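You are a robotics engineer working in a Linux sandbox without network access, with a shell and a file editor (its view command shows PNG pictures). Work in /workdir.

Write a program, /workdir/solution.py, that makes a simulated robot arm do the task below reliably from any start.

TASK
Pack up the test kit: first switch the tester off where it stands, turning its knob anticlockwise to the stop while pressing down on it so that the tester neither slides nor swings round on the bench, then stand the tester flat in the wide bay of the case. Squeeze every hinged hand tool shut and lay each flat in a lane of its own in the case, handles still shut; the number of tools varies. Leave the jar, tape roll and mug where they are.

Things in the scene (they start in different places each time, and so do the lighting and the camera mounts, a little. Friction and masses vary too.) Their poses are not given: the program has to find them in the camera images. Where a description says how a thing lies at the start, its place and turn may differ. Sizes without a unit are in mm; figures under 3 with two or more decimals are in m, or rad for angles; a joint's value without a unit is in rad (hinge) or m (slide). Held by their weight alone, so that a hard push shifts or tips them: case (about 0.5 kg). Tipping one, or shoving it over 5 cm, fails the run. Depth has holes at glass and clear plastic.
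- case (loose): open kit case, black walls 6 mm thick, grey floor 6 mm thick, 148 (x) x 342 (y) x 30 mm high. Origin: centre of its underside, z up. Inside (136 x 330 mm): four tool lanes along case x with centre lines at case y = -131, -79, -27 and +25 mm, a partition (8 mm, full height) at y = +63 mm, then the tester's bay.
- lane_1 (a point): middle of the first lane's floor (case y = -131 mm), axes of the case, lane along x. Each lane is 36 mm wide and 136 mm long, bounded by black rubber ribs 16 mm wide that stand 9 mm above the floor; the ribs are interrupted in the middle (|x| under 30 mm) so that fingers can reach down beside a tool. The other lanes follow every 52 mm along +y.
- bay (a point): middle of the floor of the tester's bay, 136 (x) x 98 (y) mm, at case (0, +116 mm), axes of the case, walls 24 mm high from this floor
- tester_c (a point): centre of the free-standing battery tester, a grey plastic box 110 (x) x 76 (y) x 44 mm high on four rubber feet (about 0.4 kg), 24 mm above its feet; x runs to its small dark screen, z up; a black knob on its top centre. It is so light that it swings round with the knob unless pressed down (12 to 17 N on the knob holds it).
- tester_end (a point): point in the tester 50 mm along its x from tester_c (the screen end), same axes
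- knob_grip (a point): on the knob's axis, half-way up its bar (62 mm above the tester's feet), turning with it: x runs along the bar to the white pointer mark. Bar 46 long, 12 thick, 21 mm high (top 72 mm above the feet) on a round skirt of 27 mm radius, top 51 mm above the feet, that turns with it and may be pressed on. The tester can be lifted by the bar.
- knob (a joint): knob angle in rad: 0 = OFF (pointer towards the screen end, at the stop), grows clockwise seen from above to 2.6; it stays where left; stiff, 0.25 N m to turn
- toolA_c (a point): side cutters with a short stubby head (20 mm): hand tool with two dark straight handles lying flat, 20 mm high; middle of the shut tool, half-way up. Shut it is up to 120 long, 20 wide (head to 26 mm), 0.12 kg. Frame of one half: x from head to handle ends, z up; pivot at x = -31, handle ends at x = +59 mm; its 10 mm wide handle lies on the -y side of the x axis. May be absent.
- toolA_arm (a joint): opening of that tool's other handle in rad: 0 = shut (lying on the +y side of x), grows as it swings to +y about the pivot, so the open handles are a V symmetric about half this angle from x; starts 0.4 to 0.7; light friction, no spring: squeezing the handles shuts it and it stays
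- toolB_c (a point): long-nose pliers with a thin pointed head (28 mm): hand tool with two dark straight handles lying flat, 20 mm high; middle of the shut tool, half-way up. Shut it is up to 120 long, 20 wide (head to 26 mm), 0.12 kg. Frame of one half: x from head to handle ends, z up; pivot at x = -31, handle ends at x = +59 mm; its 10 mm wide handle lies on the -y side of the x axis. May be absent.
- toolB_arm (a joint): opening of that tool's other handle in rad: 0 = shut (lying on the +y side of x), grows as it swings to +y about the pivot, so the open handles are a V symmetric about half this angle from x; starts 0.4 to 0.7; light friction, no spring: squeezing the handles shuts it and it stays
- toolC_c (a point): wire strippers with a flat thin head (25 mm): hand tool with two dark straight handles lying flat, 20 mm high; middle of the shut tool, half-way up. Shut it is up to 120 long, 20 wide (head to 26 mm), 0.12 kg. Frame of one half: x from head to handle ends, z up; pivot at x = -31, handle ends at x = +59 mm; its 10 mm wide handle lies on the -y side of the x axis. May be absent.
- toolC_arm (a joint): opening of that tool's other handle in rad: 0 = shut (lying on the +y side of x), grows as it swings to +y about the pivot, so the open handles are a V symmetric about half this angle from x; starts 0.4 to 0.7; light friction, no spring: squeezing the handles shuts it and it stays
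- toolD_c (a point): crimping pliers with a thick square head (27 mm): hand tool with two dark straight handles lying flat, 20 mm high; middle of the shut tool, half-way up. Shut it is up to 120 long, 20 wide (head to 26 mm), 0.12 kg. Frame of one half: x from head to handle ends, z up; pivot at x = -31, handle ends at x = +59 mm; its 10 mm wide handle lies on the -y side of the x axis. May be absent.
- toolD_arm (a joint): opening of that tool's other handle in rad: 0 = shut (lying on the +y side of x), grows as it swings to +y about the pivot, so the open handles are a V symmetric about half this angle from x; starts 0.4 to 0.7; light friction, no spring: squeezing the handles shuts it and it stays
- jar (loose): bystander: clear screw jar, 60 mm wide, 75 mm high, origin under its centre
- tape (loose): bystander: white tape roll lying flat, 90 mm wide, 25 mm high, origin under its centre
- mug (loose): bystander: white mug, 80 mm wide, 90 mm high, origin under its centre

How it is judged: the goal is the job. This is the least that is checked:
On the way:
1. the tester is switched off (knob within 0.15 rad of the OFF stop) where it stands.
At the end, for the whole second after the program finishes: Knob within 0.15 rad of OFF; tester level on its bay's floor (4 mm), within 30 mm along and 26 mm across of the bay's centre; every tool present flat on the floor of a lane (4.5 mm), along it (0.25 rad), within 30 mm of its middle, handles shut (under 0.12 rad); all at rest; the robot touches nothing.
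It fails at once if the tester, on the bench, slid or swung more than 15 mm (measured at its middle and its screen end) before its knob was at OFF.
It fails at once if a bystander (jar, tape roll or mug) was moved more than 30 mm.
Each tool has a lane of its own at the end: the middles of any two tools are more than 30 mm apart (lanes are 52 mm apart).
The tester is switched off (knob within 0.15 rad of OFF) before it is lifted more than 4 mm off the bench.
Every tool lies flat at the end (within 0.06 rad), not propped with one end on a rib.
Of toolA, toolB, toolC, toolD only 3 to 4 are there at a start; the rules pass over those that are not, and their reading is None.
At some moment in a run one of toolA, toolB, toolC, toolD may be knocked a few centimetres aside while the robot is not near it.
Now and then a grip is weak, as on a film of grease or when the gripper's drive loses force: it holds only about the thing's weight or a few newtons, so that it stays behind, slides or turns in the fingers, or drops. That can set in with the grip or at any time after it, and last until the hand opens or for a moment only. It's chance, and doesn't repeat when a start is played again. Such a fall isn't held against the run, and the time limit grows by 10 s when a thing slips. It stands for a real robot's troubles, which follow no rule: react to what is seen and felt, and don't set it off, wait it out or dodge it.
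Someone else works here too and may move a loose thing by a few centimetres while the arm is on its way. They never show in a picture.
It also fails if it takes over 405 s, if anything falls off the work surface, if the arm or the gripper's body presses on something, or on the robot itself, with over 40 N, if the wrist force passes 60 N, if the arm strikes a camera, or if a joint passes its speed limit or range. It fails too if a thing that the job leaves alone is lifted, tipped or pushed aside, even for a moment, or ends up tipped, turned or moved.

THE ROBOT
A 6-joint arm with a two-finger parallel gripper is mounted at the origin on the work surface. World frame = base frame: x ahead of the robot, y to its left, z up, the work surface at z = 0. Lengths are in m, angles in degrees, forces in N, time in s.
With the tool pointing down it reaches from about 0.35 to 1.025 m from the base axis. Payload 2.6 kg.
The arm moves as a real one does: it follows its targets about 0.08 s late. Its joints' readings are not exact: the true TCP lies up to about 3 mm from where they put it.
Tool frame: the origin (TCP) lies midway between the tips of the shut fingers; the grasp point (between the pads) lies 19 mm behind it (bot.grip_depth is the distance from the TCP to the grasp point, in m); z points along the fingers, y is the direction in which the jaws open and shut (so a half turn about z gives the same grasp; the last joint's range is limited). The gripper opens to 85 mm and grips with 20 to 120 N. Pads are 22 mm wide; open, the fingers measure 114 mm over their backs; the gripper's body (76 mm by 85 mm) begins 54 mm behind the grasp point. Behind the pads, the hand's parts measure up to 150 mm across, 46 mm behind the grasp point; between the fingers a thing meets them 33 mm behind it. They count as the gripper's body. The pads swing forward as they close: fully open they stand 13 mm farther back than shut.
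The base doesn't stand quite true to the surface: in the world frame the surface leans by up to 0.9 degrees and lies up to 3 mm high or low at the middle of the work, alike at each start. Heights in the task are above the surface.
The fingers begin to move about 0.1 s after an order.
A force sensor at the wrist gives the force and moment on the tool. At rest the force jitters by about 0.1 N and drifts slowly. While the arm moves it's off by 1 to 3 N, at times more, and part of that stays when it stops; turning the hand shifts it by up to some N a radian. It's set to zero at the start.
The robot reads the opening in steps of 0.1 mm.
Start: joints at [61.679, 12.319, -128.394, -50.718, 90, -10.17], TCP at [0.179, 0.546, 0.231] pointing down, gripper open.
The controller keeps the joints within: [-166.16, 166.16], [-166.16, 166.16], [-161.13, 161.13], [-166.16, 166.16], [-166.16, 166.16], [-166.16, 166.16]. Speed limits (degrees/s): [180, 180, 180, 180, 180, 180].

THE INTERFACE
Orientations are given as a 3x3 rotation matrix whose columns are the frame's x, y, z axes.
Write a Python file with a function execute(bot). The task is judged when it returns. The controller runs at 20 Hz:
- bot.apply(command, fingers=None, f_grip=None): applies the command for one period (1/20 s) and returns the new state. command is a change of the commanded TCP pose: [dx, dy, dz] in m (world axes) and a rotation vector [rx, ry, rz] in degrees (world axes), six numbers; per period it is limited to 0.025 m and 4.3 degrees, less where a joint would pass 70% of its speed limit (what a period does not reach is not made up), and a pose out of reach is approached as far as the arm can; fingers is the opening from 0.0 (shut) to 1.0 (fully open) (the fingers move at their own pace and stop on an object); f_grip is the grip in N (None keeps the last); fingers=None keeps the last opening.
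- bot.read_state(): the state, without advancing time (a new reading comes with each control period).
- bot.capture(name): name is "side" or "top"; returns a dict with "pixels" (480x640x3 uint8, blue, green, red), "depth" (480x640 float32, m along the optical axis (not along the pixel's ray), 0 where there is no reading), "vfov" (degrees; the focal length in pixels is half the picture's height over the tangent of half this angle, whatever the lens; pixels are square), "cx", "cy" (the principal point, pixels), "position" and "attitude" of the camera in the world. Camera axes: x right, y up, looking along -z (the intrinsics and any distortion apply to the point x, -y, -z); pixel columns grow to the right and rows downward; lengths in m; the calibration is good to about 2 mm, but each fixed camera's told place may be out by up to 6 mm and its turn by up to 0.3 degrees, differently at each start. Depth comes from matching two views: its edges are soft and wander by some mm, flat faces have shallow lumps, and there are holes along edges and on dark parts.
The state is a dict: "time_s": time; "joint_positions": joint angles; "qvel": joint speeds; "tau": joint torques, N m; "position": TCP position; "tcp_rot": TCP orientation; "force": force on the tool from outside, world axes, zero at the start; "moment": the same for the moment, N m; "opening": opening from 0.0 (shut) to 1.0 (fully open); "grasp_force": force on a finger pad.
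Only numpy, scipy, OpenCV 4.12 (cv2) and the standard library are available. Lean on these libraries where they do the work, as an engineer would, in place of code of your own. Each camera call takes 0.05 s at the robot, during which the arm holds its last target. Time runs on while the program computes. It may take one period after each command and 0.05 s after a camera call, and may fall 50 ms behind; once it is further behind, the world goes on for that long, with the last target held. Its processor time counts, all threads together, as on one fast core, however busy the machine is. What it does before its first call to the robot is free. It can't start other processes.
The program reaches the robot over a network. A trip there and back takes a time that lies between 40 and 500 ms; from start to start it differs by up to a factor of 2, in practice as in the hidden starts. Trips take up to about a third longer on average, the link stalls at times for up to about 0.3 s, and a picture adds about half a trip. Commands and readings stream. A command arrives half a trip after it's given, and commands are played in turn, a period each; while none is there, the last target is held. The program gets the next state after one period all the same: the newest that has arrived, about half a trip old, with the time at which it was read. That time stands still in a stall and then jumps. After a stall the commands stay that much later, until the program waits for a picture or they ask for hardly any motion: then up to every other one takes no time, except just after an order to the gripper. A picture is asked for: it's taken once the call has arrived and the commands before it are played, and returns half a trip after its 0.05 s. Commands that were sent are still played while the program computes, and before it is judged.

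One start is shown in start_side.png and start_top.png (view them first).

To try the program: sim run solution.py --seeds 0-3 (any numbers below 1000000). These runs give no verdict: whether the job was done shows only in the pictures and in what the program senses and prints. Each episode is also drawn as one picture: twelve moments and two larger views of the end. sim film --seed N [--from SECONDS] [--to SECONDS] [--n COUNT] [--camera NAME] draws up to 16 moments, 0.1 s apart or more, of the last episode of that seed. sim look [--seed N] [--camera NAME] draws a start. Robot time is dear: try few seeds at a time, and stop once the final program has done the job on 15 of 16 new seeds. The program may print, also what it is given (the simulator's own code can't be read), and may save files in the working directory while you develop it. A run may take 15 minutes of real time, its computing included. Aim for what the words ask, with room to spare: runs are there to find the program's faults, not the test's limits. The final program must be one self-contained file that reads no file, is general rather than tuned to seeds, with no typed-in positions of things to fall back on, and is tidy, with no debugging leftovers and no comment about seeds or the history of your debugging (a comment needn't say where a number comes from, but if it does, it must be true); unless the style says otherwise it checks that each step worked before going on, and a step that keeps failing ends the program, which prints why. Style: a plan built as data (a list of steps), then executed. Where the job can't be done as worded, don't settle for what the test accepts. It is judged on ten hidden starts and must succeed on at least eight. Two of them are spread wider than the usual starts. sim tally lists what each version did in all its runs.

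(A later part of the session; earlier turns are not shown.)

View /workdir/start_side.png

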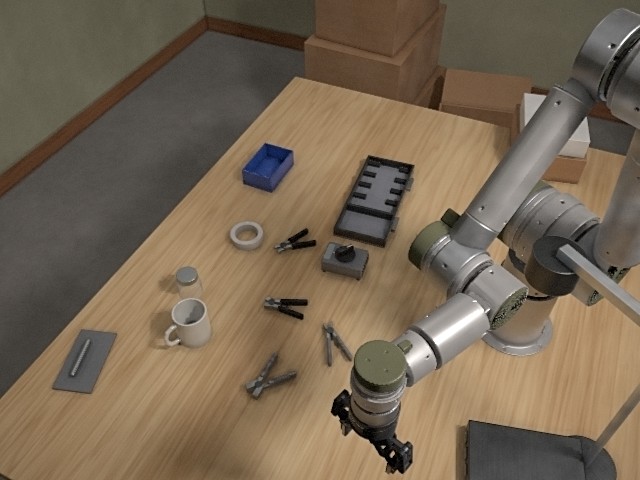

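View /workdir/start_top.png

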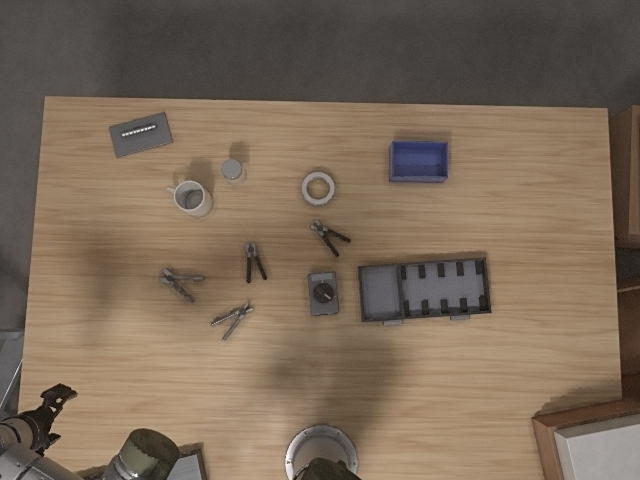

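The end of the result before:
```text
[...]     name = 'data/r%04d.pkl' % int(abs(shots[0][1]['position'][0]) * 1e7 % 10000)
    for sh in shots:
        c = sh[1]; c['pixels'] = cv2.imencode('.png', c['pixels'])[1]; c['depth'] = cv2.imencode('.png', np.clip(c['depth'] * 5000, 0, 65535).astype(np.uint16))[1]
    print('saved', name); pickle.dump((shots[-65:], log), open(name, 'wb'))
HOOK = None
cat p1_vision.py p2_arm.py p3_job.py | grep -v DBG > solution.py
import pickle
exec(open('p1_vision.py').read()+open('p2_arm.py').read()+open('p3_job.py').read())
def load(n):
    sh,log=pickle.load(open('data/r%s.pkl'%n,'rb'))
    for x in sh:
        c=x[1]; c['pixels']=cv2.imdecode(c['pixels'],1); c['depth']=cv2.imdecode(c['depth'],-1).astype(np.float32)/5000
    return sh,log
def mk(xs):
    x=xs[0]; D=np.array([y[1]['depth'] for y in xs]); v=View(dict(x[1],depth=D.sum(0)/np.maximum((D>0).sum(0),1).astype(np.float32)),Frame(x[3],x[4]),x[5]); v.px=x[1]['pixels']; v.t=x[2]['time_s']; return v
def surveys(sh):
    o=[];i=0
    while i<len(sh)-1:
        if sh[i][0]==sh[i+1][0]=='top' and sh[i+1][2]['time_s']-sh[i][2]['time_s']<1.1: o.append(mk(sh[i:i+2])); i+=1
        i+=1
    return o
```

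```bash
cd /workdir && python3 -c "
import cv2,numpy as np
t=[]
for s in range(108,116):
    im=cv2.imread(f'pics/film_54_{s}.png'); t.append(cv2.resize(im[675+60:675+300,80:520],None,fx=1.8,fy=1.8,interpolation=cv2.INTER_CUBIC))
cv2.imwrite('a.png',np.vstack([np.hstack(t[i:i+2]) for i in (0,2,4,6)]))
"; sim film --seed 115 --from 200 --to 230 --n 16 --camera side; sim tally | tail -25
```

View /workdir/a.png

```text
picture: /workdir/pics/part_1_115.png
versions 1-10: 23 runs
version 11, fA.py: 1 runs, on seeds 5; peak wrist force 25 N, highest fall 15 mm, largest shift of a thing to be left alone 0 mm
version 12, fB.py: 1 runs, on seeds 9; peak wrist force 22 N, highest fall 12 mm, largest shift of a thing to be left alone 0 mm
version 13, fD.py: 1 runs, on seeds 8; peak wrist force 39 N, highest fall 1 mm, largest shift of a thing to be left alone 0 mm
version 14, fC.py: 1 runs, on seeds 10; peak wrist force 23 N, highest fall 30 mm, largest shift of a thing to be left alone 0 mm
version 15, fD.py: 2 runs, on seeds 8,11; peak wrist force 40 N, highest fall 0 mm, largest shift of a thing to be left alone 0 mm
version 16, dev.py: 4 runs, on seeds 20-23; peak wrist force 29 N, highest fall 0 mm, largest shift of a thing to be left alone 0 mm
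version 17, fA.py: 1 runs, on seeds 20; peak wrist force 33 N, highest fall 0 mm, largest shift of a thing to be left alone 0 mm
version 18, fC.py: 1 runs, on seeds 25; peak wrist force 27 N, highest fall 0 mm, largest shift of a thing to be left alone 0 mm
version 19, fB.py: 1 runs, on seeds 24; peak wrist force 24 N, highest fall 0 mm, largest shift of a thing to be left alone 0 mm
version 20, fA.py: 1 runs, on seeds 24; peak wrist force 45 N, highest fall 0 mm, largest shift of a thing to be left alone 0 mm
version 21, fB.py: 1 runs, on seeds 9; peak wrist force 22 N, highest fall 0 mm, largest shift of a thing to be left alone 0 mm
version 22, solution.py as it stands: 16 runs, on seeds 100-115; peak wrist force 34 N, highest fall 0 mm, largest shift of a thing to be left alone 0 mm
```

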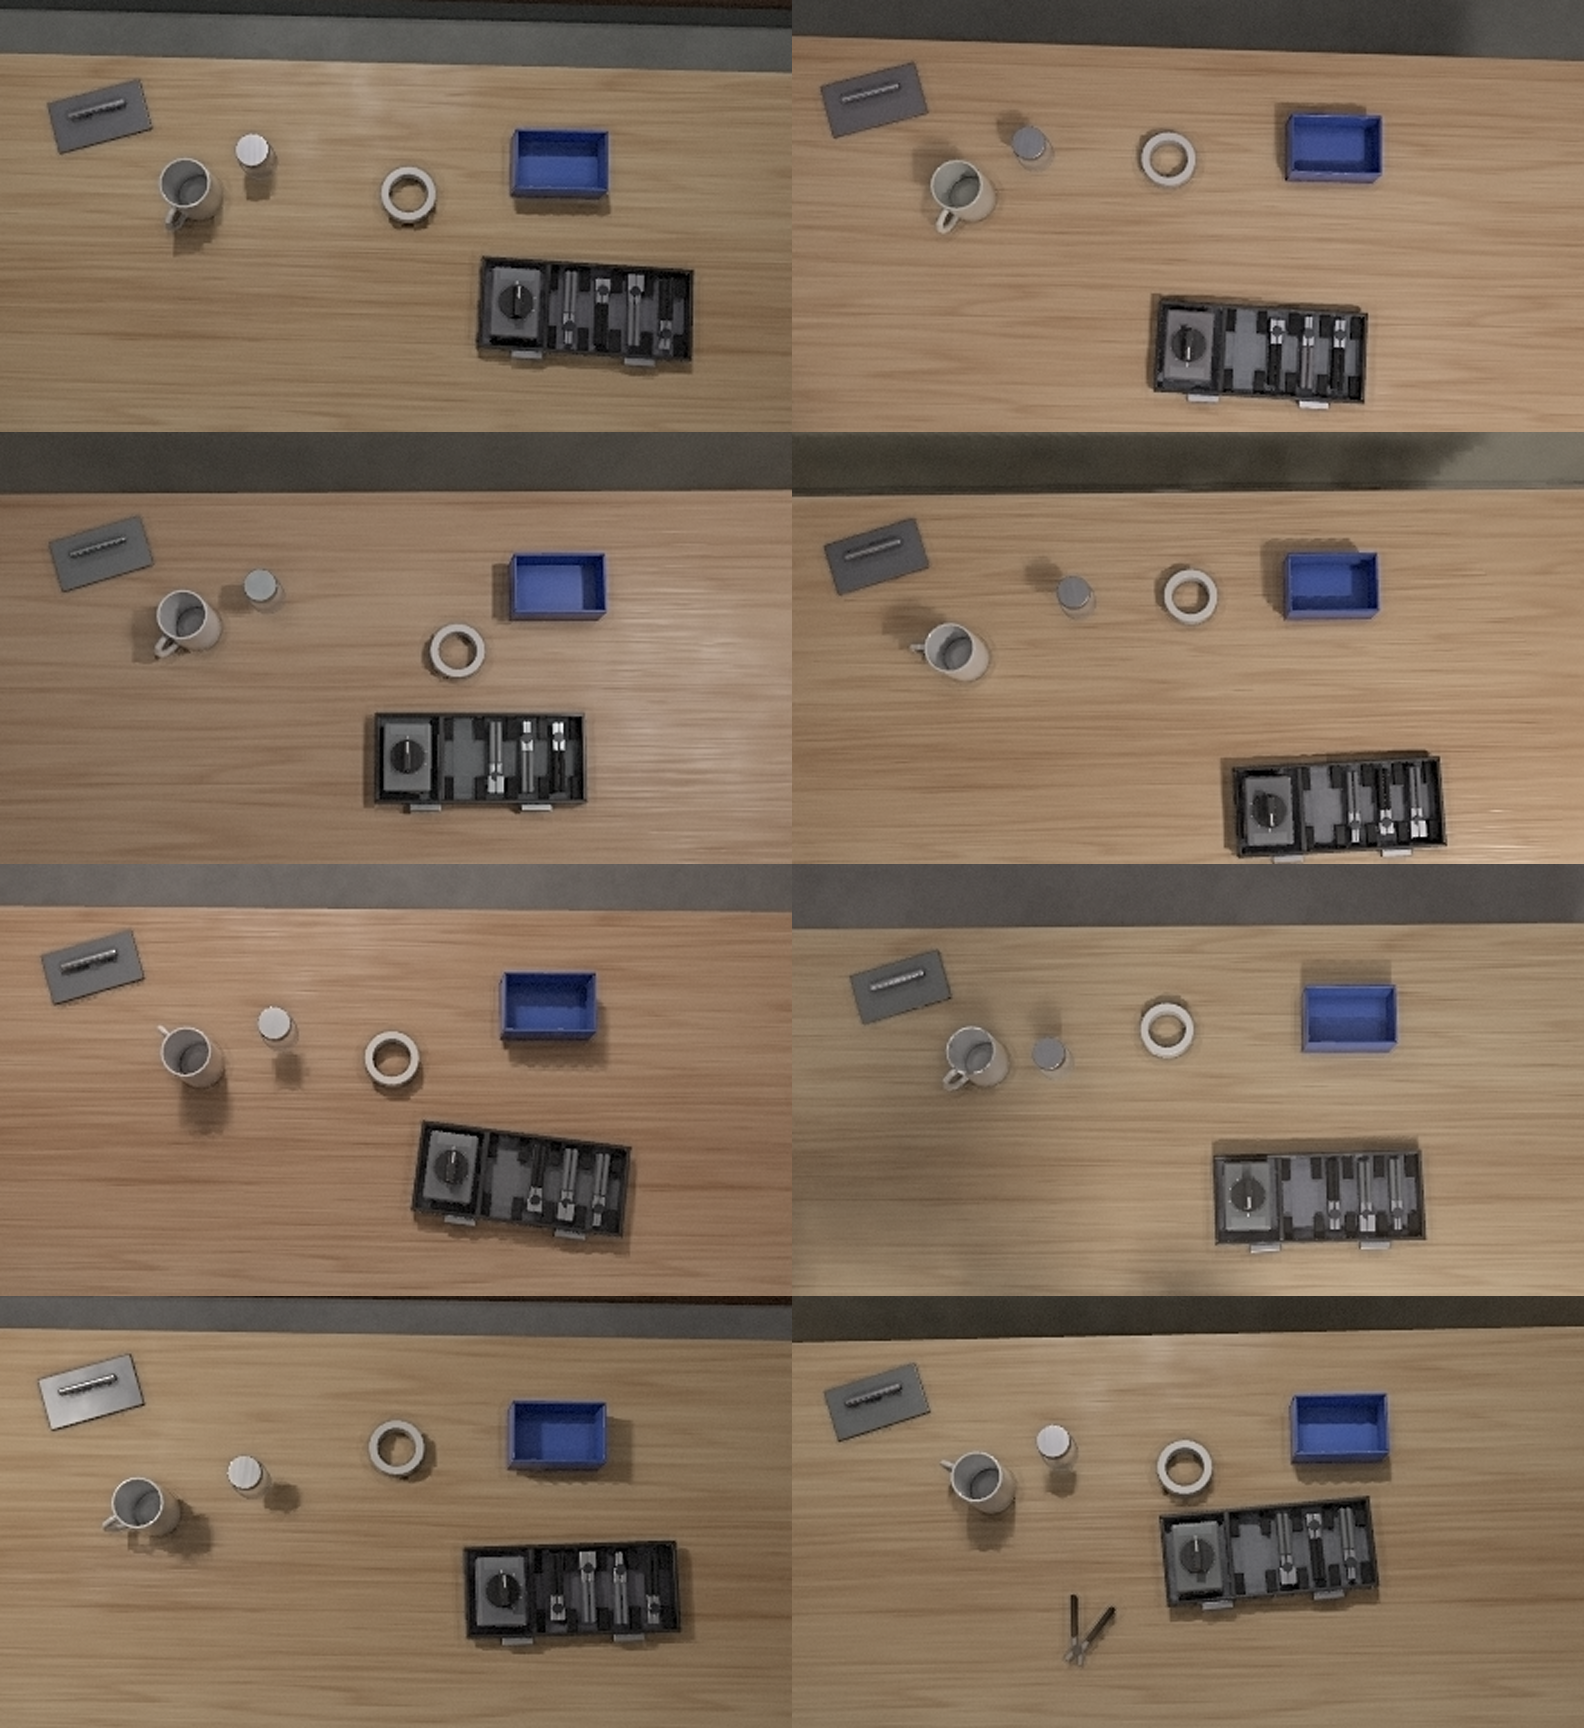

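View /workdir/pics/part_1_115.png

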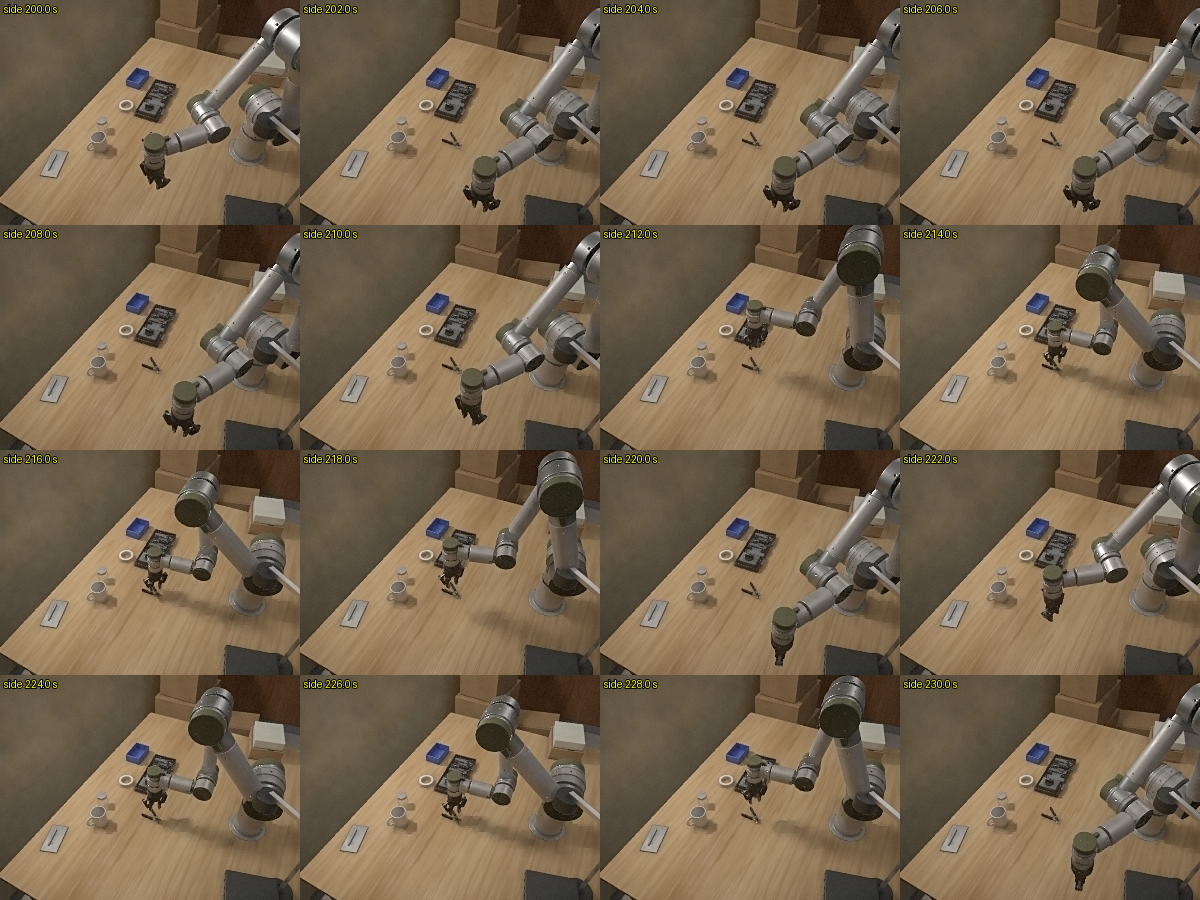

